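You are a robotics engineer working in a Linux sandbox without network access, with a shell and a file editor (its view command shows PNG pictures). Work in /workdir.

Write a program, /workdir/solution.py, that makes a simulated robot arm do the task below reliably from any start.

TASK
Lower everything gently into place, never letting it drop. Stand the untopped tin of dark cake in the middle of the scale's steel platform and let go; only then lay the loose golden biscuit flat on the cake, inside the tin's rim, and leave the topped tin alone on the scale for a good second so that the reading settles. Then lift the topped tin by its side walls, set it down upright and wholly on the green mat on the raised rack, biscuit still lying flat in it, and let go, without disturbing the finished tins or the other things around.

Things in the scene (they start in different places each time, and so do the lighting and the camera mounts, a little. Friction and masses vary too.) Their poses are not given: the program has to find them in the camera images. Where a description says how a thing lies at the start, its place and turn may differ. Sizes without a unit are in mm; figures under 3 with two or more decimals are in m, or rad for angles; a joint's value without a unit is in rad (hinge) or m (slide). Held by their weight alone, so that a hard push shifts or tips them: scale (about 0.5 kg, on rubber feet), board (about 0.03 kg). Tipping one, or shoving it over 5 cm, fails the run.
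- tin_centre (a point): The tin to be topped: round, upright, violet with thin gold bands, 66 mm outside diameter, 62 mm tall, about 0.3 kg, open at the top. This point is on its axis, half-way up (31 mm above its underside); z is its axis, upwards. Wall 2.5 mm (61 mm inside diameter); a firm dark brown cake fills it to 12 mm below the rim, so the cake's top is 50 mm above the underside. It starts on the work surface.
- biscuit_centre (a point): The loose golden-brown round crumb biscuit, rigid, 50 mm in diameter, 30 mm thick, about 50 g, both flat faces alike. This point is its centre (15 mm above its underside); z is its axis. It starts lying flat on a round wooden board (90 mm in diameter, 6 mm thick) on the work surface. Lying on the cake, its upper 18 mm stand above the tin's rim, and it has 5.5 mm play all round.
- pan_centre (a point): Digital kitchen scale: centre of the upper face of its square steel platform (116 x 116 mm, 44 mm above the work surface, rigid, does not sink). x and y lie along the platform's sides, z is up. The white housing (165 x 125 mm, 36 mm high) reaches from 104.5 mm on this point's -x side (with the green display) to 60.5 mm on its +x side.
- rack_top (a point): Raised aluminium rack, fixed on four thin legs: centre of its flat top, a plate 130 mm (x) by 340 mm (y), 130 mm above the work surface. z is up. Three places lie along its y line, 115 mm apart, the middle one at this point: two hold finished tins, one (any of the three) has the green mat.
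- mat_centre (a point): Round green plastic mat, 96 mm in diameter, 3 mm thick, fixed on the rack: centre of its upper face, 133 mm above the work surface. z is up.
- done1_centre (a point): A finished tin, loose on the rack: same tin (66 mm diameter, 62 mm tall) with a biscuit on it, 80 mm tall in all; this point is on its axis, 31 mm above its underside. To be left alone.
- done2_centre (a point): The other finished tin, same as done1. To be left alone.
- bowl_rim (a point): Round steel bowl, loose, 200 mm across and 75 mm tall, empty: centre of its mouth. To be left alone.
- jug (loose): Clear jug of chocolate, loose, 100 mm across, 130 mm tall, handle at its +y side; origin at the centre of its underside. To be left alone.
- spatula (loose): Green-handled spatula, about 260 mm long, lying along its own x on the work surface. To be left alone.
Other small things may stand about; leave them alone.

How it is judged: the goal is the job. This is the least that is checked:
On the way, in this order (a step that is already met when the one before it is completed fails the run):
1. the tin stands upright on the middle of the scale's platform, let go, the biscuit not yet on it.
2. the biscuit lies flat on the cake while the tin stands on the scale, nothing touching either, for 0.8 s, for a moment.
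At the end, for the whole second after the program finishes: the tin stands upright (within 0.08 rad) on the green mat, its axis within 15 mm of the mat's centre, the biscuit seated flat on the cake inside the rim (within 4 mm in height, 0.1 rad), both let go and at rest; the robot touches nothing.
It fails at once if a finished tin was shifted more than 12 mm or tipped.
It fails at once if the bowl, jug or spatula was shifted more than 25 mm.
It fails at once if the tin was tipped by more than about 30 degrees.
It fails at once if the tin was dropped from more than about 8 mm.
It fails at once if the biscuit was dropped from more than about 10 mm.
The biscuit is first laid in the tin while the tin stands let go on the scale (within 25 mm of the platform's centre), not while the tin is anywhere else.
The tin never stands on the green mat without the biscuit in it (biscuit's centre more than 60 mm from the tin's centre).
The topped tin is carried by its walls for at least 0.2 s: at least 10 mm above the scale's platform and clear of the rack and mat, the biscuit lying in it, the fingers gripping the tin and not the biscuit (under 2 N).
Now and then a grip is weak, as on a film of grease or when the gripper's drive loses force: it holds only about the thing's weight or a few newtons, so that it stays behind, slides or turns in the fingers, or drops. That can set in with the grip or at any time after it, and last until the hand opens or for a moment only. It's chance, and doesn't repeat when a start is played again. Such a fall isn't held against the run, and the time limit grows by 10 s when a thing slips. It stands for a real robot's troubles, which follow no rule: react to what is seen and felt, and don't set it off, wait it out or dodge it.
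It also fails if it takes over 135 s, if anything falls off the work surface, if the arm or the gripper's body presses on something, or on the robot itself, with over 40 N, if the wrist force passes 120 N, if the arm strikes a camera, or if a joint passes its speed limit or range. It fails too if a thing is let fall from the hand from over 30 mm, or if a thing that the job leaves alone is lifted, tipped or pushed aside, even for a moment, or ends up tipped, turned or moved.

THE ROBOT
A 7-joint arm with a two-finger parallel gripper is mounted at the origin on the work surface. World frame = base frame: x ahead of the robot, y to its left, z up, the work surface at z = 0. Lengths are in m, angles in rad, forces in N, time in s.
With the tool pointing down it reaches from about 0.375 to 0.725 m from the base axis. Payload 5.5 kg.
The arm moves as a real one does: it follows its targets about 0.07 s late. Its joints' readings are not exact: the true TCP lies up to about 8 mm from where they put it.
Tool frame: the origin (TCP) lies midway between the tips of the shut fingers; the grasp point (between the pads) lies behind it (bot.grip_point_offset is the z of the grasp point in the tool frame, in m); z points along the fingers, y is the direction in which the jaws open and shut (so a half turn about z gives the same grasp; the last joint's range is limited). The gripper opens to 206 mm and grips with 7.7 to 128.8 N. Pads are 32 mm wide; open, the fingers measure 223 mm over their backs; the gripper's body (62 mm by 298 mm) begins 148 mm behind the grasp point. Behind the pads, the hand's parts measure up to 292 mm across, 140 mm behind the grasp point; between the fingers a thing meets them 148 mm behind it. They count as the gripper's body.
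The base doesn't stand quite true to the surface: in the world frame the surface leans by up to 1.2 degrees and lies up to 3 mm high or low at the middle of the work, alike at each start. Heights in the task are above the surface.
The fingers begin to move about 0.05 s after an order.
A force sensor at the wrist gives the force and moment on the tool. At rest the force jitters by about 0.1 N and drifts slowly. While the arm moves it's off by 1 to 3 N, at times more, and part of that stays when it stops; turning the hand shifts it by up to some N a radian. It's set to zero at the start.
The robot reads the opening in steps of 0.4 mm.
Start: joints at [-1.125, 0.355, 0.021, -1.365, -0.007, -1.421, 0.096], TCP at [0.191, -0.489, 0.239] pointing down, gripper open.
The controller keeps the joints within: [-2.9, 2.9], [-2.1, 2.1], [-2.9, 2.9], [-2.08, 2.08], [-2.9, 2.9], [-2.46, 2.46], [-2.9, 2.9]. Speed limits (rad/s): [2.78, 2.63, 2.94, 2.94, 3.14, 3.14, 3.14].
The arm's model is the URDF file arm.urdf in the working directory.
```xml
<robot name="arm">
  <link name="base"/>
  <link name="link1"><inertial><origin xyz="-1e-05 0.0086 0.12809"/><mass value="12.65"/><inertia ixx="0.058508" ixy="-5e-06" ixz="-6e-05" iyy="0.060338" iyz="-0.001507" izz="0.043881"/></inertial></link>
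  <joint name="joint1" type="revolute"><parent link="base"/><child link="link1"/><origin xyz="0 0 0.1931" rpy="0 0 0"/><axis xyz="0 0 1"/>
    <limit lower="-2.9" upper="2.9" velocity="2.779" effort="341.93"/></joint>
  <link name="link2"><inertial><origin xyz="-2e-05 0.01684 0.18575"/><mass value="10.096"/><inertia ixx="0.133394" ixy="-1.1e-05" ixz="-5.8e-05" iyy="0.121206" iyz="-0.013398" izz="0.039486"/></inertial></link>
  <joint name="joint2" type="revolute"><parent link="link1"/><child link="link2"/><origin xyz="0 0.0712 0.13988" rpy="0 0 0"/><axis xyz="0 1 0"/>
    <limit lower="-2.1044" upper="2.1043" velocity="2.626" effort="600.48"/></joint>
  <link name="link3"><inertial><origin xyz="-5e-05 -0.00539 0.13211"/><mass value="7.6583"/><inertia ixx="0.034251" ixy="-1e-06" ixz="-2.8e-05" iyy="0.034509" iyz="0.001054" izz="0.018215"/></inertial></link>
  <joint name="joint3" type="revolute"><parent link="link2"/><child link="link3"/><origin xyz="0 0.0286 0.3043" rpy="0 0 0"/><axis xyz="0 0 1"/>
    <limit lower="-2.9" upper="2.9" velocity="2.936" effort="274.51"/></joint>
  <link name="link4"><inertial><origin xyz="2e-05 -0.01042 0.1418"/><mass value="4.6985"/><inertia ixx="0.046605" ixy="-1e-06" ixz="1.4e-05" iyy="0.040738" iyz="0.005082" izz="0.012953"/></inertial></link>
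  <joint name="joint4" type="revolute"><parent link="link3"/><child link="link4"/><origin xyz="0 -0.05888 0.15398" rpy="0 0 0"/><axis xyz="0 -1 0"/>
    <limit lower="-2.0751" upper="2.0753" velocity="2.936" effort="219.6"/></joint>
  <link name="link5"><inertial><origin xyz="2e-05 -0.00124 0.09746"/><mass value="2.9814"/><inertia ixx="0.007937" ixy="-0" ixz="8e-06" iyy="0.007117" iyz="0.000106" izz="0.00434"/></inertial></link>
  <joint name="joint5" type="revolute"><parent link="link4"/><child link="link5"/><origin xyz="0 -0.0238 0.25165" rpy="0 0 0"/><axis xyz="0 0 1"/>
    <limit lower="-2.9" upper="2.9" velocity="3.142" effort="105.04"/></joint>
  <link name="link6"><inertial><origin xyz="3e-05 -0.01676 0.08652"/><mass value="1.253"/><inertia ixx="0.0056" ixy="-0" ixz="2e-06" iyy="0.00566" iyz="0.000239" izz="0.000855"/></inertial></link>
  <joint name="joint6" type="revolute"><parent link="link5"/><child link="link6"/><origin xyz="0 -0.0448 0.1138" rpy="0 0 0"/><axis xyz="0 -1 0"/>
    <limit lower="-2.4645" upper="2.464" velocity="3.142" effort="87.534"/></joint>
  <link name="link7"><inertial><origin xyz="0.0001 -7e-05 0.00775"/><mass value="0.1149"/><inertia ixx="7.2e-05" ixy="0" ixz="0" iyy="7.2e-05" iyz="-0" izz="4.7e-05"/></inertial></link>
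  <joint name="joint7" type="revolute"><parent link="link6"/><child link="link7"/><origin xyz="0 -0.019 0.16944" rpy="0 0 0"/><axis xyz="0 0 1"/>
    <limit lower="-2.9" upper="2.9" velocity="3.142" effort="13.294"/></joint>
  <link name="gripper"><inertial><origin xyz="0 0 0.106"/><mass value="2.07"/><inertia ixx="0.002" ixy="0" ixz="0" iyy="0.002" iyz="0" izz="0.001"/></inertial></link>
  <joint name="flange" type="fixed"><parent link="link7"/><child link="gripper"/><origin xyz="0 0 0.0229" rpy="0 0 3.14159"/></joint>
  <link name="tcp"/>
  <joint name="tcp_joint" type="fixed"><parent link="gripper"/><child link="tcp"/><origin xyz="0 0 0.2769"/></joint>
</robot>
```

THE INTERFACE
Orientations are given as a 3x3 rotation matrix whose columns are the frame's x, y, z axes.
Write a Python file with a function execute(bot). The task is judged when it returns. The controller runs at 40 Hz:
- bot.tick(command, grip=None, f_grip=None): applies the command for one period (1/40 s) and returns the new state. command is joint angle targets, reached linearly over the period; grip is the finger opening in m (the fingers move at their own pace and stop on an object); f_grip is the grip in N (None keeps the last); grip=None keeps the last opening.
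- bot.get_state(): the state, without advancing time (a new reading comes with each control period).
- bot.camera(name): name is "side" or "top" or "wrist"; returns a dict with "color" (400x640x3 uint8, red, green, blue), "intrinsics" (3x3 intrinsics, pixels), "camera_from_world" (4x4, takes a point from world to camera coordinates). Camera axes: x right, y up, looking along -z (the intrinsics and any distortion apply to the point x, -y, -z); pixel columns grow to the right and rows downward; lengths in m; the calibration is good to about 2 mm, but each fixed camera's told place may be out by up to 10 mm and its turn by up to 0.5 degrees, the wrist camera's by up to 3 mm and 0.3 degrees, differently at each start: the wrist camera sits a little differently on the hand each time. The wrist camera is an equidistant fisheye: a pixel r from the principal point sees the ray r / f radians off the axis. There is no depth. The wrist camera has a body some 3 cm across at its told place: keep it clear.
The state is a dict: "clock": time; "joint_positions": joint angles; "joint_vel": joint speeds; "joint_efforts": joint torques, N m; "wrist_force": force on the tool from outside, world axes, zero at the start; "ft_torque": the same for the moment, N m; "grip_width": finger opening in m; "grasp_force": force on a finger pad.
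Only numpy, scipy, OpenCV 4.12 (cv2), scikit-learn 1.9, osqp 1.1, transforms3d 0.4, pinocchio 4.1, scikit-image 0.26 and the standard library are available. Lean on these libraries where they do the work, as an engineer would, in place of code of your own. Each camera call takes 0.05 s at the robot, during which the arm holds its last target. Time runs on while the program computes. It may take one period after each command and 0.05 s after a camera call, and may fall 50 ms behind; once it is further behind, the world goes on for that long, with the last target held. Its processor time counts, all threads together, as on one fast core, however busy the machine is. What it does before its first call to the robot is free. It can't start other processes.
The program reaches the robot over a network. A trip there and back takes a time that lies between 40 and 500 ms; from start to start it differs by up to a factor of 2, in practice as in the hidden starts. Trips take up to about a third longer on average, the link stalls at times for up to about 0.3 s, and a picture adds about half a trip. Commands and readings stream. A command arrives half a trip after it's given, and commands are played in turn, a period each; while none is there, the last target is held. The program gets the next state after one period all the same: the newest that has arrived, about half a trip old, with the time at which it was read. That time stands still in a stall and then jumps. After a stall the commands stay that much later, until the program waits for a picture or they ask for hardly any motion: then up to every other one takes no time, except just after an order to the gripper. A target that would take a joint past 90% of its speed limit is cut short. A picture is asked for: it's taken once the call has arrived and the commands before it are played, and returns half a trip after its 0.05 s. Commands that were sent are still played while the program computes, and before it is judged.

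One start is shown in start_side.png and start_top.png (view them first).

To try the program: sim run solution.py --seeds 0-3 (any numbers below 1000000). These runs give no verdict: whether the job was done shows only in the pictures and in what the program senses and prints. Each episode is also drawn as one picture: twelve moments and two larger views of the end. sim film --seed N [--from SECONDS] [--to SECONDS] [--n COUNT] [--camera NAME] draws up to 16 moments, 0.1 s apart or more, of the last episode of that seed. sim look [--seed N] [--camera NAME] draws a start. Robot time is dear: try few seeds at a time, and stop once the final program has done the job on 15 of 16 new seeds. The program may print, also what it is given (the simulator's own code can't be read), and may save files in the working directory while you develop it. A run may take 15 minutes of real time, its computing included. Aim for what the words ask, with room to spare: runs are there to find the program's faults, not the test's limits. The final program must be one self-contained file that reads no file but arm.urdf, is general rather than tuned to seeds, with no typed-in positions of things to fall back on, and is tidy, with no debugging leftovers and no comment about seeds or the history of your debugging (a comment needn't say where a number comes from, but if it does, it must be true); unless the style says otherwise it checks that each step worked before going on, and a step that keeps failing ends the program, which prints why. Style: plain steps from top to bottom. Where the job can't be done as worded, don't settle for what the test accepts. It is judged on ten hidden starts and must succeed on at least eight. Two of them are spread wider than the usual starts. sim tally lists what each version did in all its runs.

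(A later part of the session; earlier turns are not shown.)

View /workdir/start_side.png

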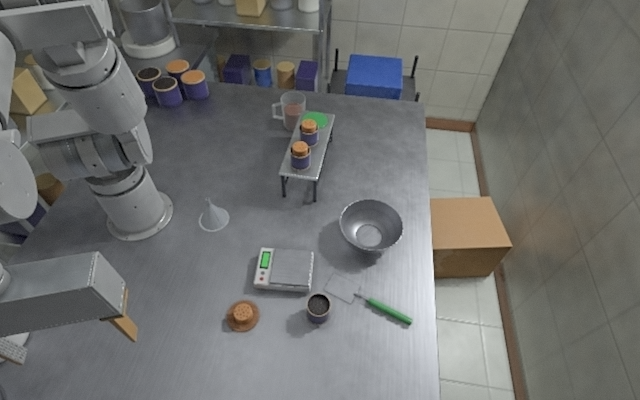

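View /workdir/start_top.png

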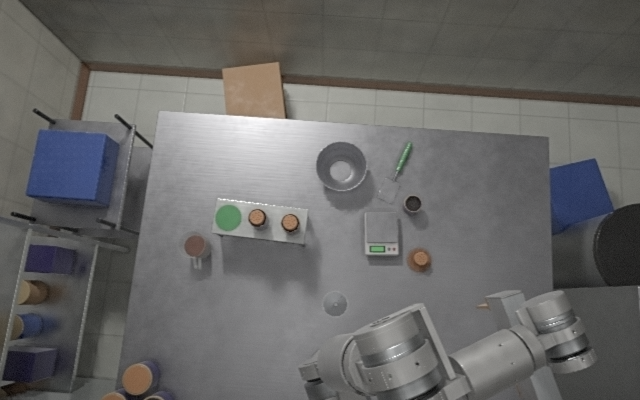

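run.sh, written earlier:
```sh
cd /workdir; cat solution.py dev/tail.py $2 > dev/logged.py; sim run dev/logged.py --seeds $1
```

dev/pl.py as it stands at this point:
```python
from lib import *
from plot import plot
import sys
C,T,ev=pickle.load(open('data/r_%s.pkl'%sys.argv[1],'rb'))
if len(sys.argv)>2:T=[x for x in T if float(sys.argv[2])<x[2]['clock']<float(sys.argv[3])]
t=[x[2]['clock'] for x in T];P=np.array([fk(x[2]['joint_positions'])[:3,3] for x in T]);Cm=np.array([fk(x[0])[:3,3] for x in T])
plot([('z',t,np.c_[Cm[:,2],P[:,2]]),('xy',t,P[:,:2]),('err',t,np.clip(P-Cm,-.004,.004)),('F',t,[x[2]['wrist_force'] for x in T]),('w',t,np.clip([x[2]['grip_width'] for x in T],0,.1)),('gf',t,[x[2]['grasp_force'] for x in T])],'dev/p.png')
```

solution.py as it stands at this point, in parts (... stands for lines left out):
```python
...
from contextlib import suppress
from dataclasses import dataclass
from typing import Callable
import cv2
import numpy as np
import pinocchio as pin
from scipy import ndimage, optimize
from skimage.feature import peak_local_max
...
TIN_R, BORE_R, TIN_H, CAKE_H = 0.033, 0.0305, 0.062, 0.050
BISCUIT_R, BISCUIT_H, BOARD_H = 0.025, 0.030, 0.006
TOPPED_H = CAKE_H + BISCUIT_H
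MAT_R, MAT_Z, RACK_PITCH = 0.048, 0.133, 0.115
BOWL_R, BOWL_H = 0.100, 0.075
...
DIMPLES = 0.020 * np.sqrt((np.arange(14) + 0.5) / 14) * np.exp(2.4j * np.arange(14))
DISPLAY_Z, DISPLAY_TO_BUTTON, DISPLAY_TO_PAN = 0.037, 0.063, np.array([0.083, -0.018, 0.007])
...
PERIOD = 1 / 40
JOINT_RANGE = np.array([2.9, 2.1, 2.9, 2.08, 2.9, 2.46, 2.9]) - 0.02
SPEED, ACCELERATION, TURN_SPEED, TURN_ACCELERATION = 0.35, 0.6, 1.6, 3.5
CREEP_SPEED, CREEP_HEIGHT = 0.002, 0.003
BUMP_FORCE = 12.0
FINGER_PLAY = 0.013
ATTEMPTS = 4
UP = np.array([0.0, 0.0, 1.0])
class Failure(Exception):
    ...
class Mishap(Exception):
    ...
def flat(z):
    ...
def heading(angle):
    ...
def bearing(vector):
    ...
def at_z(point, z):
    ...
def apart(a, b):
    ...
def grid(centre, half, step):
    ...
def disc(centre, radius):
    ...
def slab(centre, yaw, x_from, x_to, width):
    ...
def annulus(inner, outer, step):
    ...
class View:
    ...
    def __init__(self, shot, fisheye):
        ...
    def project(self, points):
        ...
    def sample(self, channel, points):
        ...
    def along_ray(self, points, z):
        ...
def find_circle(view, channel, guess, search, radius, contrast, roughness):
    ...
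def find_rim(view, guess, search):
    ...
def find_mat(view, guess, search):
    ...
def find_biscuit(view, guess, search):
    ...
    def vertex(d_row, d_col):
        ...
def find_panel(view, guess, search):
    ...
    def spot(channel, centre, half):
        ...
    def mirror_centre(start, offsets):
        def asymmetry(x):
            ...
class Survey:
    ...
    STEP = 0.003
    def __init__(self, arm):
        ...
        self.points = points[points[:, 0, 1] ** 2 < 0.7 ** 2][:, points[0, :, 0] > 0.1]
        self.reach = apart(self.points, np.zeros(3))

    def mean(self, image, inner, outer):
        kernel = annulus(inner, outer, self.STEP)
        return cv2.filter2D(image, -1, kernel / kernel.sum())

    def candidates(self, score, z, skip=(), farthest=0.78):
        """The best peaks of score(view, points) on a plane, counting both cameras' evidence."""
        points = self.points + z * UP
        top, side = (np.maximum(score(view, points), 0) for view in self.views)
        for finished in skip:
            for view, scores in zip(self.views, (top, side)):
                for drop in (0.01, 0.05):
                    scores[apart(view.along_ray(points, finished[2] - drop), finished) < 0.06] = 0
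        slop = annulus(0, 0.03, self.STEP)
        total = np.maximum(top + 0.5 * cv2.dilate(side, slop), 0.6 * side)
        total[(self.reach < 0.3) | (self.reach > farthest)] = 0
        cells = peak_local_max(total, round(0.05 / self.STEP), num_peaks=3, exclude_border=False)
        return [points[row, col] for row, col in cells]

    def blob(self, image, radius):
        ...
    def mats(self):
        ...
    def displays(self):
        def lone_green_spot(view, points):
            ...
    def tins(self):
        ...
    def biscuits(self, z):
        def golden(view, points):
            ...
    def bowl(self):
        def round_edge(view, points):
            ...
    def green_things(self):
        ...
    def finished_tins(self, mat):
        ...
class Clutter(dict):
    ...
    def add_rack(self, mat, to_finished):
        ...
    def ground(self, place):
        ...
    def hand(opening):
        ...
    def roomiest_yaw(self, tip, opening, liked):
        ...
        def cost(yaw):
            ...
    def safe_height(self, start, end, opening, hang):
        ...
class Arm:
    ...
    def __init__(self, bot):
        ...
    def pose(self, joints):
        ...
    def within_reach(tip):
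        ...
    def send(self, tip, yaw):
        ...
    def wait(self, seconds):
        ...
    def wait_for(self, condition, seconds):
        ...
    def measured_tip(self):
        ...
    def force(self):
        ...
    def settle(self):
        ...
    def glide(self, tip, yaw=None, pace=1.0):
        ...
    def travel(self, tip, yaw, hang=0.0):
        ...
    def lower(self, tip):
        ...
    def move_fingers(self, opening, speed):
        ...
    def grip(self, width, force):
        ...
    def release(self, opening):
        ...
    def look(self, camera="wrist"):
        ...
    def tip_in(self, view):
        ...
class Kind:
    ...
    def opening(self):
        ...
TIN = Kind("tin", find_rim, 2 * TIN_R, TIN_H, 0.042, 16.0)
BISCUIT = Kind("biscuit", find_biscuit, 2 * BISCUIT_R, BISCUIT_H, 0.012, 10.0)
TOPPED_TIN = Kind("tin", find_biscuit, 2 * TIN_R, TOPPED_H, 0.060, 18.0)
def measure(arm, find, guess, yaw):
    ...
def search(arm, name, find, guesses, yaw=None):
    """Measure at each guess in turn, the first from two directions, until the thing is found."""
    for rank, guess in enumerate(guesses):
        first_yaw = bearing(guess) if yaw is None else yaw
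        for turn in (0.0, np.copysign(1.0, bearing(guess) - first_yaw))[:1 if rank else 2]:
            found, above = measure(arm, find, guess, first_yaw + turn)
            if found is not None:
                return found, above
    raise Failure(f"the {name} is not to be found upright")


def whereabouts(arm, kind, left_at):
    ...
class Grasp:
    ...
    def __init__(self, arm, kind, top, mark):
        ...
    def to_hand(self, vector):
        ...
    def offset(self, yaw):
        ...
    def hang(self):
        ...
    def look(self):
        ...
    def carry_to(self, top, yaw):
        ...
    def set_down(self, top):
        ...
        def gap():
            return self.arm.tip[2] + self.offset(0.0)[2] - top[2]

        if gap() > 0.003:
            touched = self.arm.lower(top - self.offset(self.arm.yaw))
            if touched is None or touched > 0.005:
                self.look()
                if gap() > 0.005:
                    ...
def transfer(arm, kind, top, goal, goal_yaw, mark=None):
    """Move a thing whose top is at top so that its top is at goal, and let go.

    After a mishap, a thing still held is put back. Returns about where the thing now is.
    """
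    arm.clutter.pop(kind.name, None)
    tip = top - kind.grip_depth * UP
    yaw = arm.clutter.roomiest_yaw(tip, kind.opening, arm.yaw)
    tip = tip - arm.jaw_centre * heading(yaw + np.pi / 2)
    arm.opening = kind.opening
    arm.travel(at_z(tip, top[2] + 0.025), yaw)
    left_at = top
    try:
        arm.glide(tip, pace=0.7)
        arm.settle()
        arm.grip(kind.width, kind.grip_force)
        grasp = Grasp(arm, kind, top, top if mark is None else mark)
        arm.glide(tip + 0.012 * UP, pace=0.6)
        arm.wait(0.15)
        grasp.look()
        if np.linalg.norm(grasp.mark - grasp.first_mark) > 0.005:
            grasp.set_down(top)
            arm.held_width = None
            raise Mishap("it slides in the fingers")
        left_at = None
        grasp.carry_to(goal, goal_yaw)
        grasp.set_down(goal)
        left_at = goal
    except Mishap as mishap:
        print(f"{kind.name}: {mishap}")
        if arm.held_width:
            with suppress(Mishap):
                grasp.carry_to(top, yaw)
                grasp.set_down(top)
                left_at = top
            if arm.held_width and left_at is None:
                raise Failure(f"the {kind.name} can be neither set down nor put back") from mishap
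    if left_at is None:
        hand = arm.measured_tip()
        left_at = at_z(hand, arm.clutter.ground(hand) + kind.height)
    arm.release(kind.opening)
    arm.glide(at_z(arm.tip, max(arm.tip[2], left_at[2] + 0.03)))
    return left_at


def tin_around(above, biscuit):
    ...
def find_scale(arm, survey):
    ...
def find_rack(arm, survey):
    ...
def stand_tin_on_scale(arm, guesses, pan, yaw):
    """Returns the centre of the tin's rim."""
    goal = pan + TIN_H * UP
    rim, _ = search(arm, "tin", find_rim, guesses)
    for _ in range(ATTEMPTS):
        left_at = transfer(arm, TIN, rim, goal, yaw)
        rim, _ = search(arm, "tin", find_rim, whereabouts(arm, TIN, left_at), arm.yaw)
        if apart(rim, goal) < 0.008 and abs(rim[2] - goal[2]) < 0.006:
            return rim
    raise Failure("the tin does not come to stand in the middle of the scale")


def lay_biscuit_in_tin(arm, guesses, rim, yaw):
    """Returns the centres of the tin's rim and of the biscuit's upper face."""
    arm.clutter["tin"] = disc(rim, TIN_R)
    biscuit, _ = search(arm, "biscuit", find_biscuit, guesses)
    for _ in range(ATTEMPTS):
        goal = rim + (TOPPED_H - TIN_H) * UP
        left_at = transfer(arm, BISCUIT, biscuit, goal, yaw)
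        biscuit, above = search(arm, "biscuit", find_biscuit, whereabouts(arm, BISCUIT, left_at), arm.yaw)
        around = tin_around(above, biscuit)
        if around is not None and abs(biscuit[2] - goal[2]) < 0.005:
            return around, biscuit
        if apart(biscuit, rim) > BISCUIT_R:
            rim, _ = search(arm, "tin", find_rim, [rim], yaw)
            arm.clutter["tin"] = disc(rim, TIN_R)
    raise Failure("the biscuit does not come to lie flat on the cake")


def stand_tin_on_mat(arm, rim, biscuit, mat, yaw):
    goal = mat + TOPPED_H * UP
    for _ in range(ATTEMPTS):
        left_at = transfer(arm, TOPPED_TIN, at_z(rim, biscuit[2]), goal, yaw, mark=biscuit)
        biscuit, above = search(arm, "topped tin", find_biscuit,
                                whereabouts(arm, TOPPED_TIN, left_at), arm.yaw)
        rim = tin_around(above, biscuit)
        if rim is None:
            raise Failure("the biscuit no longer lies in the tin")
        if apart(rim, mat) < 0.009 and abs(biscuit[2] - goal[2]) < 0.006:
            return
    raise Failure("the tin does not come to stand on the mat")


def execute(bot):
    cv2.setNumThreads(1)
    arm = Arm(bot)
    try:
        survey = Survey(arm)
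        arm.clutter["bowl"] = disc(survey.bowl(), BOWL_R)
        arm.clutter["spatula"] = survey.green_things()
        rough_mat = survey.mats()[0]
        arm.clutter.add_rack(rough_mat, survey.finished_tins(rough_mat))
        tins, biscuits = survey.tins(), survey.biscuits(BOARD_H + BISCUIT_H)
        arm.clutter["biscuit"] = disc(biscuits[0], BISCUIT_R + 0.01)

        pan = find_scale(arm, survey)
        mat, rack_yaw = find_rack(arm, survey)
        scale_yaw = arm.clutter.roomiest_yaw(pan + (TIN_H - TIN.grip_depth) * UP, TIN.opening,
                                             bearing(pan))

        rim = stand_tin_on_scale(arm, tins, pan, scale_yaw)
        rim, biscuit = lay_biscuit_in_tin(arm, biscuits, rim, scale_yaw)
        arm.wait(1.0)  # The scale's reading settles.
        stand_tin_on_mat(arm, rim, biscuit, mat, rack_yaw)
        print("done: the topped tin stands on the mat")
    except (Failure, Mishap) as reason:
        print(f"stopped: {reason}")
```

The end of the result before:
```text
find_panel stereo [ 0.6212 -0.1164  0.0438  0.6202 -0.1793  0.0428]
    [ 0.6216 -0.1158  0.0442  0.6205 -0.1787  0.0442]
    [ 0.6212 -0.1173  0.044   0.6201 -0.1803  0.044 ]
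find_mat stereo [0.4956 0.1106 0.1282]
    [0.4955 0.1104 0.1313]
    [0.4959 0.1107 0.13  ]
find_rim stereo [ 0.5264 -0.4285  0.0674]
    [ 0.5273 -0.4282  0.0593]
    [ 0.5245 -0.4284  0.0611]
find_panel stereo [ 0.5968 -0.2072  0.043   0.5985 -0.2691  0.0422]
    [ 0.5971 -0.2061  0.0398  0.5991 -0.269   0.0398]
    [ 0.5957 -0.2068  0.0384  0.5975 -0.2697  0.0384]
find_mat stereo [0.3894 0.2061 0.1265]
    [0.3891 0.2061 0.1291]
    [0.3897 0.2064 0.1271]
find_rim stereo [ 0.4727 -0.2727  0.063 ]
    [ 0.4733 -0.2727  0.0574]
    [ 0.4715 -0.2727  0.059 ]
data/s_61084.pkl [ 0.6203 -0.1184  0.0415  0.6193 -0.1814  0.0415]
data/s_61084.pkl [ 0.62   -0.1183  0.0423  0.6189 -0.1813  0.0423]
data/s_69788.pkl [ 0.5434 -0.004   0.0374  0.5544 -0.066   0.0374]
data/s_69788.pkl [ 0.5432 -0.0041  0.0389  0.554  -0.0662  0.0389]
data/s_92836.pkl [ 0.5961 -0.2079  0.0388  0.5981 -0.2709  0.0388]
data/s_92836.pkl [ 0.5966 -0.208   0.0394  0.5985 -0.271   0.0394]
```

```bash
cd /workdir; sh dev/run.sh 1-4
```

```text
seed 1: ran (66.58 s, 0.32 s of it while the program computed)
  peaks (forces smoothed over 0.04 s; joint_speed as a share of its limit): {'wrist_N': 11.34, 'joint_speed': 0.47}
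  printed:
    5.4 measure find_panel guess [0.534 0.036 0.037] yaw 0.07 -> [ 0.5461  0.0278  0.0405  0.5408 -0.035   0.0405]
    8.7 measure find_mat guess [0.6   0.213 0.133] yaw 1.80 -> [0.6103 0.1998 0.1351]
    12.3 measure find_rim guess [ 0.501 -0.228  0.062] yaw -0.43 -> [ 0.5179 -0.2407  0.0638]
    16.5   inhand True [-1.3  2.2 41.9] w 64.3 f 16.0
    17.8   inhand True [-0.8  2.2 41.5] w 64.3 f 16.0
    20.8   inhand True [-1.5  2.8 40.8] w 64.3 f 16.0
    25.3 lower 4.5s touched -0.8 lateral max 1.6
    28.4 measure find_rim guess [0.6273 0.003  0.1095] yaw 0.00 -> [0.6285 0.0038 0.1103]
    30.9 measure find_biscuit guess [ 0.618 -0.306  0.036] yaw -0.46 -> [ 0.6352 -0.3203  0.0411]
    34.8   inhand True [-1.   2.1 11.3] w 49.8 f 10.0
    36.1   inhand True [-0.4  2.1 10.4] w 49.8 f 10.0
    39.6   inhand True [-1.1  1.9 11. ] w 49.8 f 10.0
    44.9 lower 5.4s touched -1.7 lateral max 0.6
    47.5 measure find_biscuit guess [0.6285 0.0038 0.1283] yaw 0.00 -> [0.6302 0.005  0.1276]
    47.5   around (array([0.6286, 0.0036, 0.1096]), array([ 1.6,  1.4, 18. ]))
    52.5   inhand True [ 0.3  3.5 59.5] w 64.3 f 18.0
    53.9   inhand True [ 0.6  3.5 59.2] w 64.3 f 18.0
    57.5   inhand True [-0.4  3.6 58.8] w 64.3 f 18.0
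    61.7 lower 4.2s touched 0.5 lateral max 0.9
    64.5 measure find_biscuit guess [0.6103 0.1998 0.2151] yaw 1.80 -> [0.6073 0.2017 0.2141]
    64.5   around (array([0.6083, 0.2011, 0.1961]), array([-1. ,  0.5, 18. ]))
    done: the topped tin stands on the mat
    log 011362
seed 2: ran (62.3 s, 0.32 s of it while the program computed)
  peaks (forces smoothed over 0.04 s; joint_speed as a share of its limit): {'wrist_N': 9.49, 'joint_speed': 0.36}
  printed:
    4.9 measure find_panel guess [0.525 0.042 0.037] yaw 0.08 -> [ 0.5247  0.0436  0.0394  0.5173 -0.0189  0.0394]
    8.1 measure find_mat guess [0.507 0.33  0.133] yaw 1.36 -> [0.5091 0.3347 0.1317]
    11.1 measure find_rim guess [ 0.609 -0.177  0.062] yaw -0.28 -> [ 0.6065 -0.1779  0.0566]
    15.0   inhand True [-1.6 -0.6 48.9] w 65.5 f 16.0
    16.2   inhand True [-1.1 -0.5 48.8] w 65.5 f 16.0
    18.7   inhand True [-1.2 -0.5 52.5] w 65.5 f 16.0
    21.6 lower 2.9s touched 2.4 lateral max 1.2
    24.6 measure find_rim guess [0.605  0.016  0.1084] yaw 0.03 -> [0.6058 0.0168 0.1082]
    27.1 measure find_biscuit guess [ 0.504 -0.321  0.036] yaw -0.57 -> [ 0.5021 -0.332   0.0349]
    30.6   inhand True [-1.7 -0.9 12. ] w 49.8 f 10.0
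    31.9   inhand True [-0.8 -0.9 12.3] w 49.8 f 10.0
    35.4   inhand True [-1.4 -0.3 12.6] w 49.8 f 10.0
    40.3 lower 5.0s touched -1.6 lateral max 0.8
    42.8 measure find_biscuit guess [0.6058 0.0168 0.1262] yaw 0.03 -> [0.6069 0.0167 0.1284]
    42.8   around (array([0.6059, 0.0167, 0.1104]), array([ 1., -0., 18.]))
    47.6   inhand True [-0.4 -0.5 55.8] w 65.5 f 18.0
    48.7   inhand True [-0.3 -0.5 55.1] w 65.5 f 18.0
    52.3   inhand True [-0.2 -0.  55.9] w 65.5 f 18.0
    57.8 lower 5.5s touched -0.7 lateral max 0.1
    60.5 measure find_biscuit guess [0.5091 0.3347 0.2117] yaw 1.36 -> [0.509  0.337  0.2133]
    60.5   around (array([0.5093, 0.3365, 0.1953]), array([-0.3,  0.6, 18. ]))
    done: the topped tin stands on the mat
    log 011361
seed 3: ran (64.47 s, 0.33 s of it while the program computed)
  peaks (forces smoothed over 0.04 s; joint_speed as a share of its limit): {'wrist_N': 13.02, 'joint_speed': 0.39}
  printed:
    4.8 measure find_panel guess [0.423 0.003 0.037] yaw 0.01 -> [ 0.4332  0.0169  0.039   0.4284 -0.046   0.039 ]
    8.3 measure find_mat guess [0.45  0.288 0.133] yaw 1.59 -> [0.4546 0.3035 0.1315]
    11.9 measure find_rim guess [ 0.423 -0.366  0.062] yaw -0.71 -> [ 0.4323 -0.3573  0.0552]
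    16.2   inhand True [-2.4  0.7 48.9] w 65.9 f 16.1
    17.4   inhand True [-2.3  0.5 48.7] w 65.9 f 16.0
    20.6   inhand True [-1.9  0.8 50.7] w 65.9 f 16.0
    24.0 lower 3.4s touched 1.3 lateral max 1.1
    27.1 measure find_rim guess [ 0.5146 -0.0074  0.108 ] yaw -0.36 -> [ 0.5147 -0.0066  0.1069]
    29.6 measure find_biscuit guess [ 0.519 -0.324  0.036] yaw -0.56 -> [ 0.5255 -0.3157  0.0403]
    33.3   inhand True [-1.3 -0.1  8.9] w 49.8 f 10.0
    34.5   inhand True [-0.7 -0.2  7.8] w 49.8 f 10.0
    37.7   inhand True [-1.2 -0.1  9.2] w 49.8 f 10.0
    42.5 lower 4.8s touched -0.9 lateral max 0.6
    45.0 measure find_biscuit guess [ 0.5147 -0.0066  0.1249] yaw -0.36 -> [ 0.5162 -0.0058  0.1268]
    45.0   around (array([ 0.515 , -0.0066,  0.1088]), array([ 1.3,  0.8, 18. ]))
    49.9   inhand True [ 0.4  1.4 57.7] w 65.9 f 18.1
    51.1   inhand True [ 1.   1.5 57.8] w 65.9 f 18.0
    55.2   inhand True [ 0.9  2.3 57.9] w 65.9 f 18.0
    59.8 lower 4.6s touched 1.3 lateral max 0.6
    62.5 measure find_biscuit guess [0.4546 0.3035 0.2115] yaw 1.59 -> [0.4526 0.3047 0.2132]
    62.5   around (array([0.4543, 0.3041, 0.1952]), array([-1.7,  0.6, 18. ]))
    done: the topped tin stands on the mat
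    log 011363
seed 4: ran (69.07 s, 0.38 s of it while the program computed)
  peaks (forces smoothed over 0.04 s; joint_speed as a share of its limit): {'wrist_N': 17.31, 'joint_speed': 0.4}
  printed:
    5.1 measure find_panel guess [ 0.444 -0.063  0.037] yaw -0.14 -> [ 0.4599 -0.0654  0.0359  0.4636 -0.1283  0.0359]
    8.7 measure find_mat guess [0.537 0.195 0.133] yaw 1.34 -> [0.5485 0.1996 0.129 ]
    11.9 measure find_rim guess [ 0.618 -0.219  0.062] yaw -0.34 -> [ 0.6361 -0.2218  0.0592]
    16.6   inhand True [-1.6 -0.3 46. ] w 66.6 f 16.0
    18.1   inhand True [-1.  -0.2 45.9] w 66.6 f 16.0
    20.8   inhand True [-1.7 -1.1 46. ] w 66.6 f 16.0
    25.2 lower 4.4s touched 0.4 lateral max 0.4
    29.0 measure find_rim guess [ 0.5438 -0.0785  0.1049] yaw -1.02 -> [ 0.5461 -0.0774  0.1021]
    31.6 measure find_biscuit guess [ 0.435 -0.273  0.036] yaw -0.56 -> [ 0.4552 -0.283   0.037 ]
    36.2   inhand True [-0.7  0.2  7.6] w 49.8 f 10.0
    37.8   inhand True [0.2 0.2 7.3] w 49.8 f 10.0
    41.0   inhand True [0.3 1.  9.9] w 49.8 f 10.0
    44.0 lower 3.0s touched 4.5 lateral max 1.0
    47.3 measure find_biscuit guess [ 0.5461 -0.0774  0.1201] yaw -1.02 -> [ 0.5468 -0.0755  0.1243]
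    47.3   around (array([ 0.5462, -0.0772,  0.1063]), array([ 0.6,  1.7, 18. ]))
    53.3   inhand True [-0.1  1.2 59.2] w 67.0 f 18.0
    54.8   inhand True [-0.   1.3 59.2] w 67.0 f 17.9
    59.6   inhand True [ 0.5  1.5 57.6] w 67.0 f 17.9
    63.9 lower 4.3s touched 2.7 lateral max 0.2
    66.8 measure find_biscuit guess [0.5485 0.1996 0.209 ] yaw 1.34 -> [0.5455 0.1994 0.2114]
    66.8   around (array([0.5467, 0.1996, 0.1934]), array([-1.2, -0.3, 18. ]))
    done: the topped tin stands on the mat
    log 011362
seed 1 drawn, picture: /workdir/pics/film_11_1.png
seed 2 drawn, picture: /workdir/pics/film_11_2.png
seed 3 drawn, picture: /workdir/pics/film_11_3.png
seed 4 drawn, picture: /workdir/pics/film_11_4.png
4 run
```

View /workdir/pics/film_11_4.png

```bash
cd /workdir; ls -la data; cat > dev/sheet.py <<'E'
import sys,pickle,cv2,numpy as np
C,T,ev=pickle.load(open('data/r_%s.pkl'%sys.argv[1],'rb'))
ims=[]
for t,n,c in C:
    if n=='wrist' and t>1:
        im=cv2.resize(c['color'][40:290,195:445,::-1],None,fx=1.4,fy=1.4,interpolation=cv2.INTER_CUBIC);cv2.putText(im,'%.1f'%t,(4,16),0,.6,(0,255,255));ims.append(im)
ims+=[ims[0]*0]*(-len(ims)%5)
cv2.imwrite('dev/m.png',np.vstack([np.hstack(ims[i:i+5]) for i in range(0,len(ims),5)]))
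E
python dev/sheet.py 011362
```

View /workdir/dev/m.png

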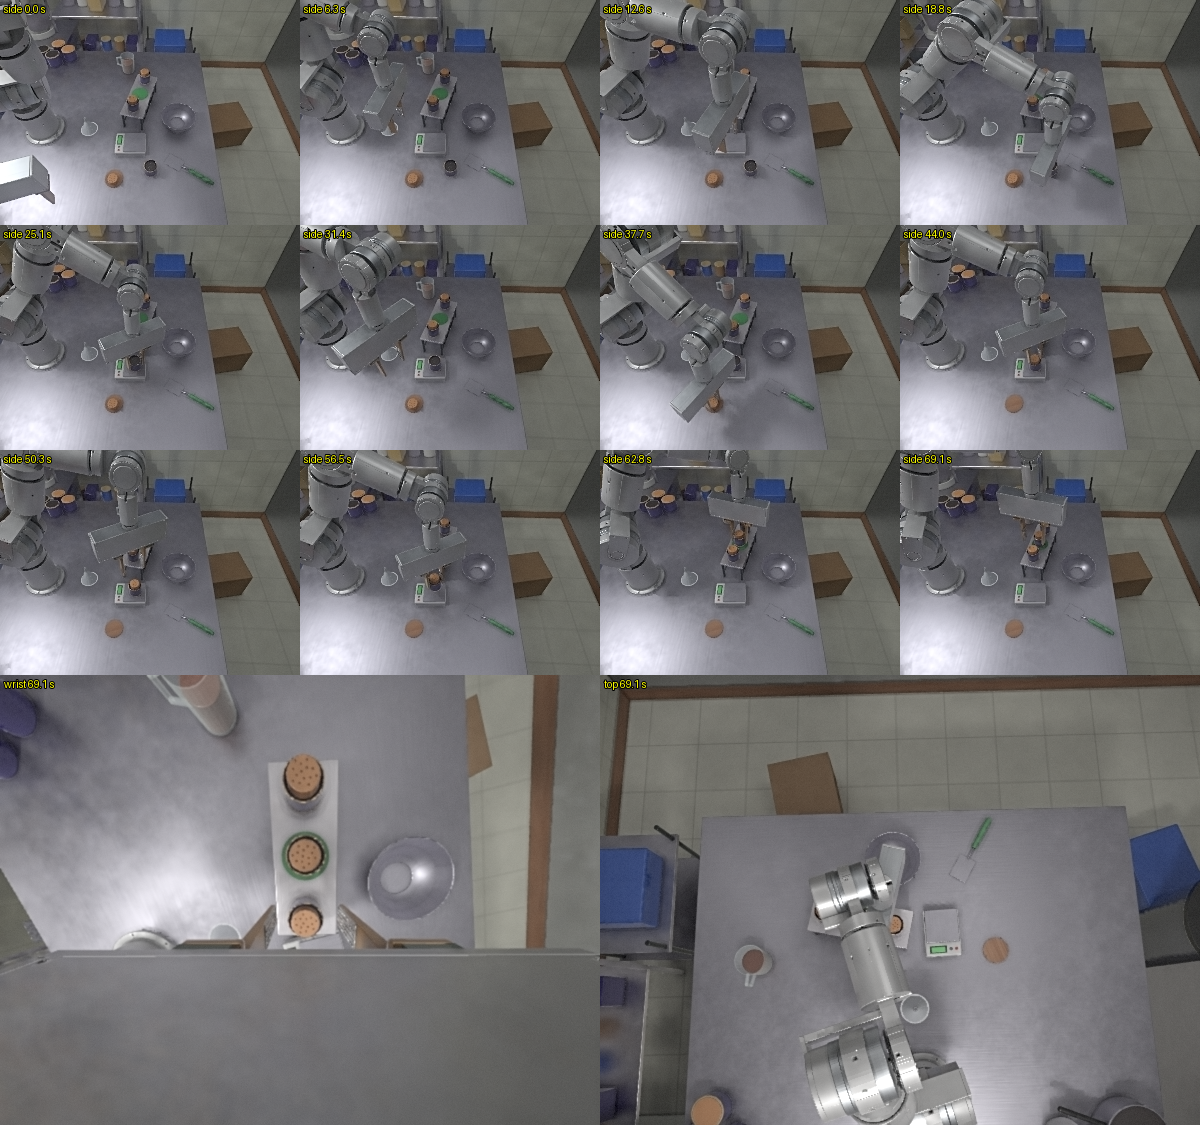

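```text
total 124792
drwxr-xr-x 2 agent agent     4096 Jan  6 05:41 .
drwxr-xr-x 5 agent agent     4096 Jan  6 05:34 ..
-rw-r--r-- 1 agent agent  9638609 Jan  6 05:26 g.pkl
-rw-r--r-- 1 agent agent  2305688 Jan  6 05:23 p0.pkl
-rw-r--r-- 1 agent agent 15764487 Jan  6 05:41 r_011361.pkl
-rw-r--r-- 1 agent agent 15790389 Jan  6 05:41 r_011362.pkl
-rw-r--r-- 1 agent agent 15790080 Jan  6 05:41 r_011363.pkl
-rw-r--r-- 1 agent agent 19833402 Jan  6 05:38 r_061084.pkl
-rw-r--r-- 1 agent agent 23268857 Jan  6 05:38 r_092836.pkl
-rw-r--r-- 1 agent agent  8457345 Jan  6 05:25 s_61084.pkl
-rw-r--r-- 1 agent agent  8457345 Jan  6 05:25 s_69788.pkl
-rw-r--r-- 1 agent agent  8457345 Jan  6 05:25 s_92836.pkl
```

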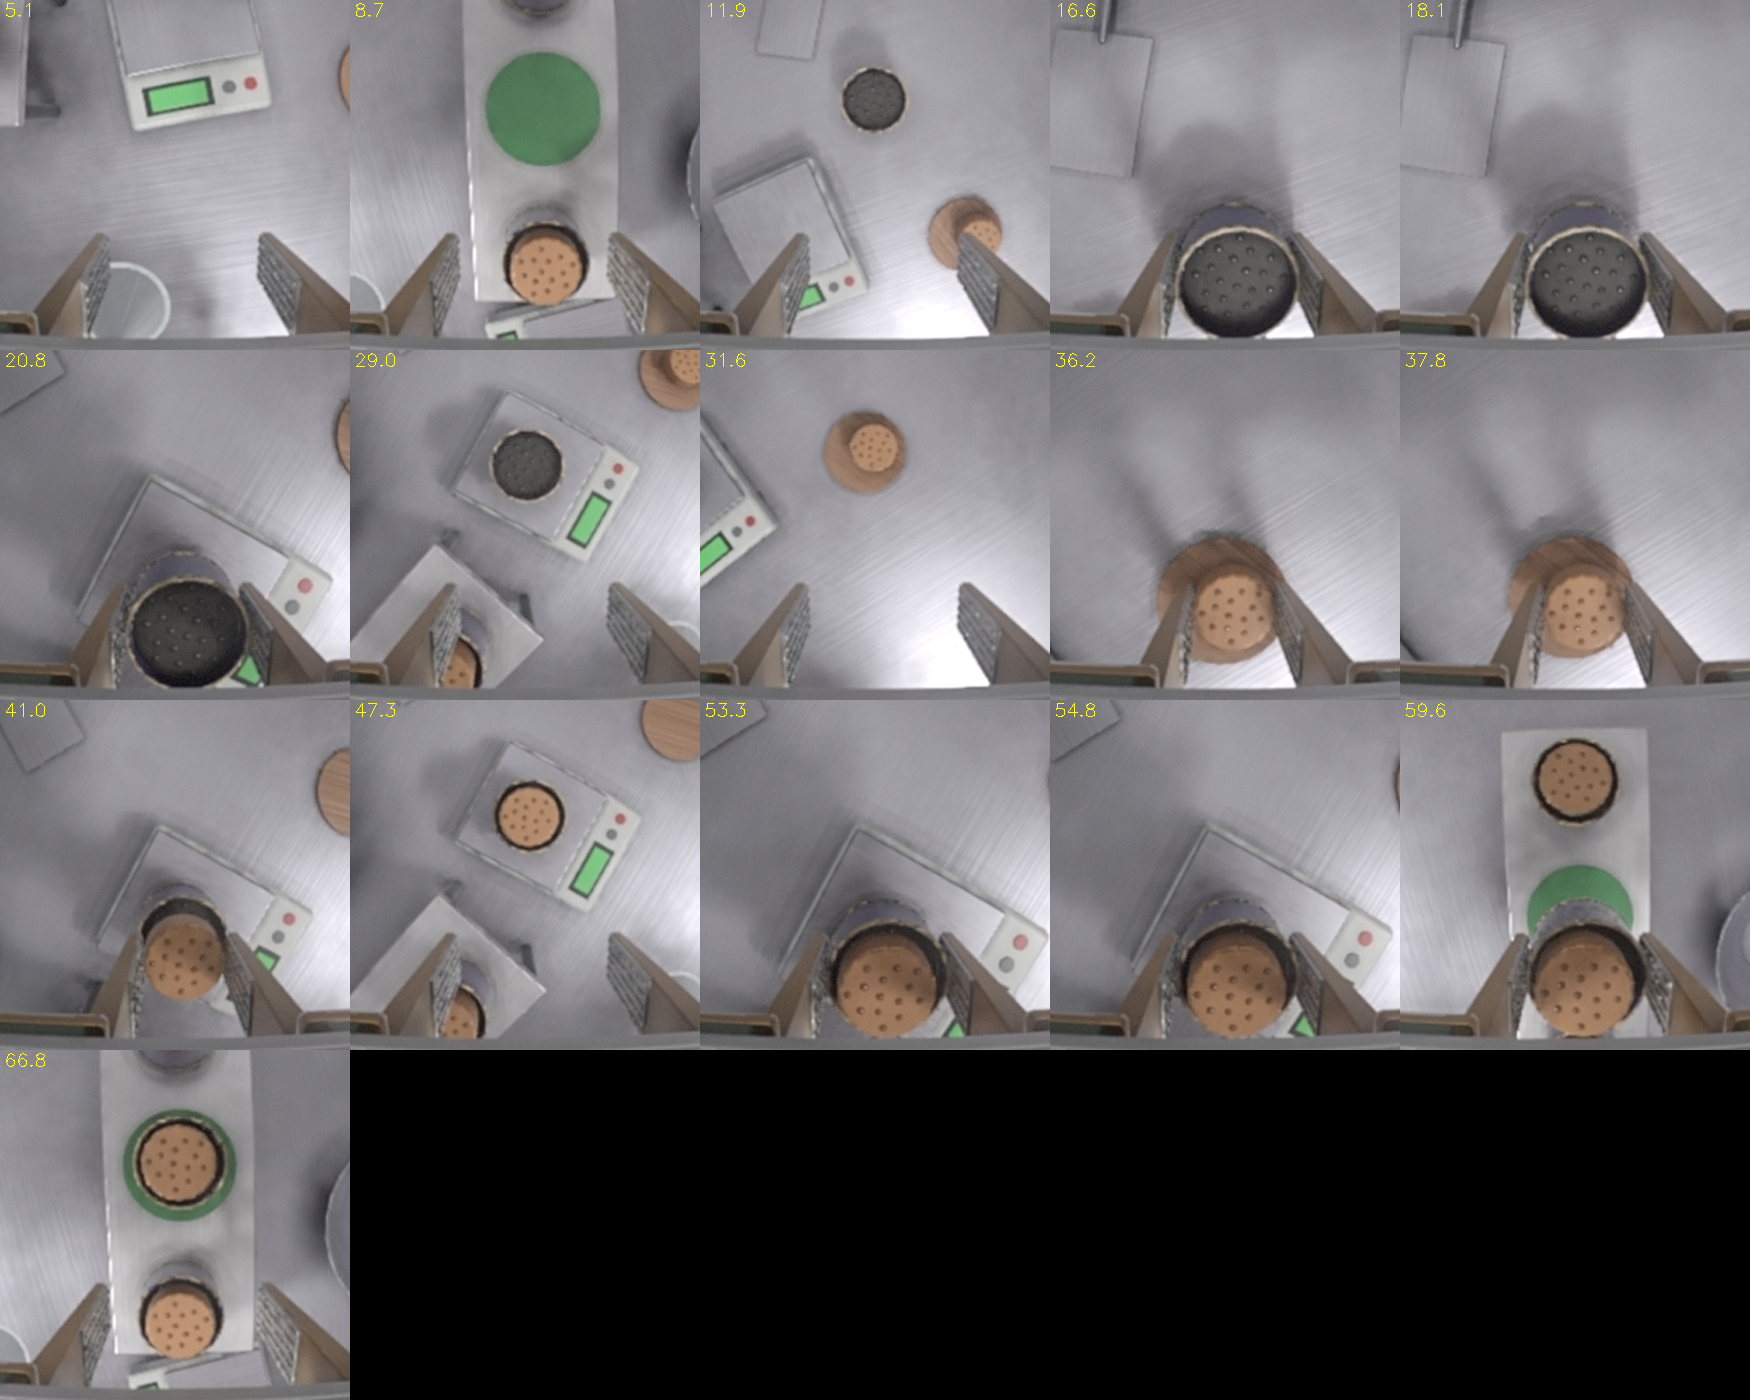

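```bash
cd /workdir; cat > dev/ed.py <<'E'
s=open('/workdir/solution.py').read()
def rep(a,b):
    global s
    assert s.count(a)>=1,a
    s=s.replace(a,b)
def cut(a,b,new):
    global s
    i=s.index(a);j=s.index(b,i);s=s[:i]+new+s[j:]
def save():open('/workdir/solution.py','w').write(s)
E
python - <<'E'
exec(open('dev/ed.py').read())
rep("farthest=0.78","farthest=0.82")
cut("    arm.clutter.pop(kind.name","    left_at = top\n    try",'''    arm.clutter.pop(kind.name, None)
    mark = top if mark is None else mark
    yaw = arm.clutter.roomiest_yaw(top - kind.grip_depth * UP, kind.opening, arm.yaw)
    arm.opening = kind.opening
    arm.travel(top + 0.02 * UP, yaw)
    arm.wait(0.3)
    view = arm.look()
    closer = kind.find(view, mark, 0.015)
    if closer is not None:
        shift = view.along_ray(closer, (2 * closer[2] + mark[2]) / 3) - mark
        top, mark = top + shift, mark + shift
    tip = top - kind.grip_depth * UP - arm.jaw_centre * heading(yaw + np.pi / 2)
''')
rep("Grasp(arm, kind, top, top if mark is None else mark)","Grasp(arm, kind, top, mark)")
rep("touched is None or touched > 0.005","touched is None or touched > 0.007")
rep("if gap() > 0.005","if gap() > 0.007")
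rep("        first_yaw = bearing(guess) if yaw is None else yaw\n","        first_yaw = bearing(guess) + (0.0 if yaw is None else np.clip(yaw - bearing(guess), -2.2, 2.2))\n")
rep('''        rim, _ = search(arm, "tin", find_rim, whereabouts(arm, TIN, left_at), arm.yaw)
        if apart(rim, goal) < 0.008 and abs(rim[2] - goal[2]) < 0.006:
            return rim
''','''        rim, above = search(arm, "tin", find_rim, whereabouts(arm, TIN, left_at), yaw)
        if apart(rim, goal) < 0.008 and abs(rim[2] - goal[2]) < 0.012:
            return above.along_ray(rim, goal[2])
''')
cut("def lay_biscuit_in_tin","def stand_tin_on_mat",'''def lay_biscuit_in_tin(arm, guesses, rim):
    """Returns the centres of the tin's rim and of the biscuit's upper face.

    The hand lays the biscuit turned as it was when it saw the rim, so the camera's errors cancel.
    """
    arm.clutter["tin"], yaw = disc(rim, TIN_R), arm.yaw
    biscuit, _ = search(arm, "biscuit", find_biscuit, guesses)
    for _ in range(ATTEMPTS):
        goal = rim + (TOPPED_H - TIN_H) * UP
        left_at = transfer(arm, BISCUIT, biscuit, goal, yaw)
        biscuit, above = search(arm, "biscuit", find_biscuit, whereabouts(arm, BISCUIT, left_at), yaw)
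        around = tin_around(above, biscuit)
        if around is not None and abs(biscuit[2] - goal[2]) < 0.006:
            return around, biscuit
        seen, above = measure(arm, find_rim, rim, yaw)
        if seen is not None:
            rim = above.along_ray(seen, rim[2])
            arm.clutter["tin"] = disc(rim, TIN_R)
    raise Failure("the biscuit does not come to lie flat on the cake")


''')
rep("biscuits, rim, scale_yaw)","biscuits, rim)")
rep("whereabouts(arm, TOPPED_TIN, left_at), arm.yaw)","whereabouts(arm, TOPPED_TIN, left_at), arm.yaw)")
rep("abs(biscuit[2] - goal[2]) < 0.006:\n            return\n","abs(biscuit[2] - goal[2]) < 0.008:\n            return\n")
save()
E
sed -i 's/_R.c\[0\]\[2\]/_R.c[1][2]/' dev/tail.py
cat > dev/drop.py <<'E'

_st=dict(n=0,was=False,t=None,done=set(),open=0)
_ct=Grasp.carry_to
def _carry(s,top,yaw):
    key=(s.kind.height)
    if key not in _st['done'] and key in _WHICH:
        _st['done'].add(key);_st['t']=_WHICH[key]
    return _ct(s,top,yaw)
Grasp.carry_to=_carry
def _hook(s,k):
    if _st['t'] is not None:
        _st['t']-=1
        if _st['t']<=0:_st['t']=None;_st['open']=10;_log('FORCED DROP')
    if _st['open']>0:
        _st['open']-=1;k=dict(k,grip=k['grip']+.014)
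    return k
E
(cat dev/drop.py; echo '_WHICH={TIN_H:45,BISCUIT_H:75}') > dev/d1.py
(cat dev/drop.py; echo '_WHICH={TOPPED_H:60}') > dev/d2.py
sh dev/run.sh 5-6 dev/d1.py; sh dev/run.sh 7-8 dev/d2.py
```

```text
seed 5: stopped at 79.84 s: the force at the wrist passed 120 N (79.84 s, 0.33 s of it while the program computed)
  peaks (forces smoothed over 0.04 s; joint_speed as a share of its limit): {'wrist_N': 120.33, 'joint_speed': 0.54}
  printed:
    4.8 measure find_panel guess [0.459 0.027 0.037] yaw 0.06 -> [ 0.4705  0.0296  0.0361  0.46   -0.0325  0.0361]
    8.3 measure find_mat guess [0.549 0.408 0.133] yaw 1.43 -> [0.551  0.4214 0.1319]
    12.4 measure find_rim guess [ 0.534 -0.345  0.062] yaw -0.57 -> [ 0.5487 -0.3479  0.0562]
    17.1   inhand True [ 0.5 -1.1 44.7] w 67.0 f 16.5
    18.2   inhand True [ 1.  -1.  44.6] w 66.6 f 15.9
    19.7 FORCED DROP
    tin: it slipped out of the fingers
    23.4 measure find_rim guess [ 0.5444 -0.2638  0.098 ] yaw -0.53 -> [ 0.5217 -0.3275  0.0604]
    27.9   inhand True [ 0.2 -1.4 43.6] w 67.0 f 16.1
    29.0   inhand True [ 0.5 -1.1 43.3] w 67.0 f 15.9
    31.9   inhand True [ 1.2 -0.5 43.7] w 67.0 f 15.9
    35.9 lower 3.9s touched 0.2 lateral max 1.0
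    38.9 measure find_rim guess [ 0.5494 -0.0019  0.1051] yaw -0.53 -> [ 0.5492 -0.0009  0.1054]
    41.1 measure find_biscuit guess [ 0.567 -0.225  0.036] yaw -0.38 -> [ 0.5875 -0.2332  0.0386]
    45.4   inhand True [-0.1 -0.9 12.2] w 49.8 f 10.0
    46.6   inhand True [ 0.8 -0.9 11.5] w 49.8 f 10.0
    48.8 FORCED DROP
    biscuit: it slipped out of the fingers
    51.8 measure find_biscuit guess [ 0.5489 -0.0152  0.1351] yaw -0.53 -> None
    53.8 measure find_biscuit guess [ 0.5489 -0.0152  0.1351] yaw 0.47 -> None
    61.9 measure find_biscuit guess [ 0.525 -0.117  0.03 ] yaw -0.53 -> None
    63.6 measure find_biscuit guess [ 0.555 -0.216  0.03 ] yaw -0.53 -> None
    69.7 measure find_biscuit guess [0.429 0.594 0.03 ] yaw -0.53 -> [0.4348 0.5637 0.0014]
    69.7   around None
    73.8 measure find_rim guess [ 0.5492 -0.001   0.1051] yaw -0.53 -> [ 0.5494 -0.0009  0.1008]
seed 6: ran (101.61 s, 0.41 s of it while the program computed)
  peaks (forces smoothed over 0.04 s; joint_speed as a share of its limit): {'wrist_N': 17.72, 'joint_speed': 0.53}
  printed:
    5.1 measure find_panel guess [ 0.441 -0.102  0.037] yaw -0.23 -> [ 0.4483 -0.0955  0.0397  0.4474 -0.1585  0.0397]
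    8.6 measure find_mat guess [0.57  0.138 0.133] yaw 1.48 -> [0.5778 0.1469 0.1354]
    12.0 measure find_rim guess [ 0.507 -0.252  0.062] yaw -0.46 -> [ 0.5134 -0.2507  0.0618]
    17.6   inhand True [ 0.5 -1.6 44. ] w 67.0 f 16.0
    19.2   inhand True [ 0.9 -1.  43.8] w 67.0 f 15.9
    21.0 FORCED DROP
    tin: it slipped out of the fingers
    25.2 measure find_rim guess [ 0.5178 -0.1848  0.1087] yaw -0.21 -> [ 0.4889 -0.2167  0.0612]
    31.2   inhand True [ 0.2 -1.5 44.1] w 67.0 f 16.1
    32.7   inhand True [ 0.4 -1.1 44. ] w 67.0 f 15.9
    35.8   inhand True [ 0.1 -1.1 43.4] w 67.0 f 15.8
    36.7 lower 0.9s touched 19.4 lateral max 0.0
    36.7   inhand True [-0.3 -1.3 43.6] w 67.0 f 15.9
    tin: it met something on the way down
    39.2   inhand True [ 0.  -2.5 44.5] w 67.0 f 15.8
    43.2 lower 4.0s touched 2.4 lateral max 0.5
    47.5 measure find_rim guess [ 0.488  -0.2162  0.0622] yaw -0.21 -> [ 0.4905 -0.2164  0.0614]
    53.7   inhand True [ 0.6 -1.4 44. ] w 67.0 f 16.6
    55.2   inhand True [ 0.8 -1.3 43.9] w 67.0 f 15.9
    58.4   inhand True [ 0.1 -1.1 43.5] w 67.0 f 15.9
    62.3 lower 3.9s touched 1.2 lateral max 1.2
    65.5 measure find_rim guess [ 0.531  -0.1146  0.1087] yaw -0.21 -> [ 0.5315 -0.113   0.1091]
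    68.0 measure find_biscuit guess [ 0.537 -0.36   0.036] yaw -0.59 -> [ 0.5427 -0.3614  0.041 ]
    73.3   inhand True [ 0.4 -0.6 13.3] w 49.8 f 10.4
    74.8   inhand True [ 1.2 -0.6 12.7] w 49.8 f 10.0
    77.4 FORCED DROP
    78.1   inhand False [ 1.2 -0.6 12.7] w 54.9 f 0.0
    biscuit: it slipped out of the fingers
    81.4 measure find_biscuit guess [ 0.5307 -0.1121  0.1387] yaw -0.21 -> None
    83.9 measure find_biscuit guess [ 0.5307 -0.1121  0.1387] yaw 0.79 -> None
    91.4 measure find_biscuit guess [ 0.549 -0.39   0.03 ] yaw -0.21 -> None
    93.2 measure find_biscuit guess [ 0.531 -0.321  0.03 ] yaw -0.21 -> None
    99.3 measure find_biscuit guess [0.471 0.579 0.03 ] yaw -0.21 -> None
    stopped: the biscuit is not to be found upright
    log 064409
seed 5 drawn, picture: /workdir/pics/film_13_5.png
seed 6 drawn, picture: /workdir/pics/film_13_6.png
2 run
seed 7: ran (74.51 s, 0.37 s of it while the program computed)
  peaks (forces smoothed over 0.04 s; joint_speed as a share of its limit): {'wrist_N': 11.25, 'joint_speed': 0.52}
  printed:
    4.2 measure find_panel guess [ 0.492 -0.135  0.037] yaw -0.27 -> [ 0.4955 -0.1306  0.0402  0.5082 -0.1923  0.0402]
    8.0 measure find_mat guess [0.597 0.162 0.133] yaw 1.48 -> [0.6001 0.1733 0.1343]
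    11.4 measure find_rim guess [ 0.411 -0.297  0.062] yaw -0.63 -> [ 0.4141 -0.2969  0.0541]
    16.3   inhand True [ 0.9  0.7 44.8] w 66.2 f 16.2
    17.5   inhand True [ 1.2  0.5 44.3] w 66.2 f 16.0
    20.3   inhand True [ 1.   1.1 47.3] w 66.2 f 16.0
    23.4 lower 3.1s touched 2.2 lateral max 1.2
    26.4 measure find_rim guess [ 0.5804 -0.1314  0.1092] yaw -0.75 -> [ 0.5814 -0.131   0.1077]
    28.5 measure find_biscuit guess [ 0.63  -0.273  0.036] yaw -0.41 -> [ 0.633  -0.2712  0.0415]
    32.9   inhand True [-0.7  0.3 10.1] w 49.8 f 10.0
    34.2   inhand True [ 0.1  0.5 10.3] w 49.8 f 10.0
    36.9   inhand True [-0.3  0.2 12.1] w 49.8 f 10.0
    41.9 lower 5.0s touched -1.4 lateral max 0.6
    44.4 measure find_biscuit guess [ 0.5813 -0.1309  0.1272] yaw -0.75 -> [ 0.5831 -0.1303  0.1283]
    44.4   around (array([ 0.5816, -0.131 ,  0.1103]), array([ 1.5,  0.6, 18. ]))
    50.0   inhand True [ 0.4  3.  59.3] w 66.2 f 18.2
    51.2   inhand True [ 1.2  3.2 56.7] w 64.3 f 18.0
    53.1 FORCED DROP
    tin: it slipped out of the fingers
    55.9 measure find_biscuit guess [ 0.5797 -0.1214  0.1272] yaw -0.34 -> None
    58.0 measure find_biscuit guess [ 0.5797 -0.1214  0.1272] yaw 0.66 -> None
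    65.1 measure find_biscuit guess [ 0.624 -0.417  0.08 ] yaw -0.34 -> None
    68.7 measure find_biscuit guess [ 0.102 -0.408  0.08 ] yaw -0.34 -> None
    72.6 measure find_biscuit guess [ 0.645 -0.252  0.08 ] yaw -0.34 -> None
    stopped: the topped tin is not to be found upright
    log 035873
seed 8: ran (76.96 s, 0.37 s of it while the program computed)
  peaks (forces smoothed over 0.04 s; joint_speed as a share of its limit): {'wrist_N': 12.93, 'joint_speed': 0.43}
  printed:
    4.7 measure find_panel guess [ 0.519 -0.162  0.037] yaw -0.30 -> [ 0.5277 -0.1514  0.0397  0.532  -0.2143  0.0397]
    8.4 measure find_mat guess [0.462 0.081 0.133] yaw 1.71 -> [0.4698 0.0874 0.1311]
    12.1 measure find_rim guess [ 0.585 -0.327  0.062] yaw -0.51 -> [ 0.594  -0.3159  0.0638]
    17.2   inhand True [ 0.7  0.2 44.1] w 66.6 f 16.0
    18.6   inhand True [ 1.1  0.4 43.8] w 66.6 f 15.9
    21.3   inhand True [ 0.6  0.4 43.8] w 66.6 f 15.9
    24.7 lower 3.4s touched 1.8 lateral max 0.6
    27.7 measure find_rim guess [ 0.6118 -0.1638  0.1087] yaw -0.26 -> [ 0.6127 -0.1624  0.1101]
    30.3 measure find_biscuit guess [ 0.375 -0.3    0.036] yaw -0.67 -> [ 0.3875 -0.2968  0.0356]
    35.1   inhand True [ 0.7  1.3 13.8] w 49.8 f 10.0
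    36.5   inhand True [ 1.   1.2 12.4] w 49.8 f 10.0
    39.7   inhand True [ 0.9  1.7 13.5] w 49.8 f 10.0
    43.7 lower 4.0s touched 1.4 lateral max 0.5
    46.2 measure find_biscuit guess [ 0.6127 -0.1625  0.1267] yaw -0.26 -> [ 0.6136 -0.1624  0.129 ]
    46.2   around (array([ 0.6127, -0.1625,  0.111 ]), array([ 0.9,  0.1, 18. ]))
    52.5   inhand True [ 0.5  1.1 60. ] w 66.2 f 18.0
    53.8   inhand True [ 0.9  1.1 59.9] w 66.2 f 18.0
    55.9 FORCED DROP
    tin: it slipped out of the fingers
    59.2 measure find_biscuit guess [ 0.5734 -0.1036  0.1267] yaw 0.98 -> [ 0.5822 -0.1389  0.129 ]
    59.2   around (array([ 0.58  , -0.1368,  0.111 ]), array([ 2.2, -2.1, 18. ]))
    64.2   inhand True [-1.  -2.6 58.5] w 65.1 f 17.9
    65.6   inhand True [-0.8 -2.9 58.7] w 65.1 f 17.9
    68.8   inhand True [-0.8 -2.9 58.8] w 65.1 f 17.9
    71.9 lower 3.2s touched 2.4 lateral max 0.2
    74.8 measure find_biscuit guess [0.4698 0.0874 0.2111] yaw 1.71 -> [0.4721 0.0873 0.2141]
    74.8   around (array([0.4687, 0.0871, 0.1961]), array([ 3.4,  0.1, 18. ]))
    done: the topped tin stands on the mat
    log 058034
seed 7 drawn, picture: /workdir/pics/film_15_7.png
seed 8 drawn, picture: /workdir/pics/film_15_8.png
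2 run
```

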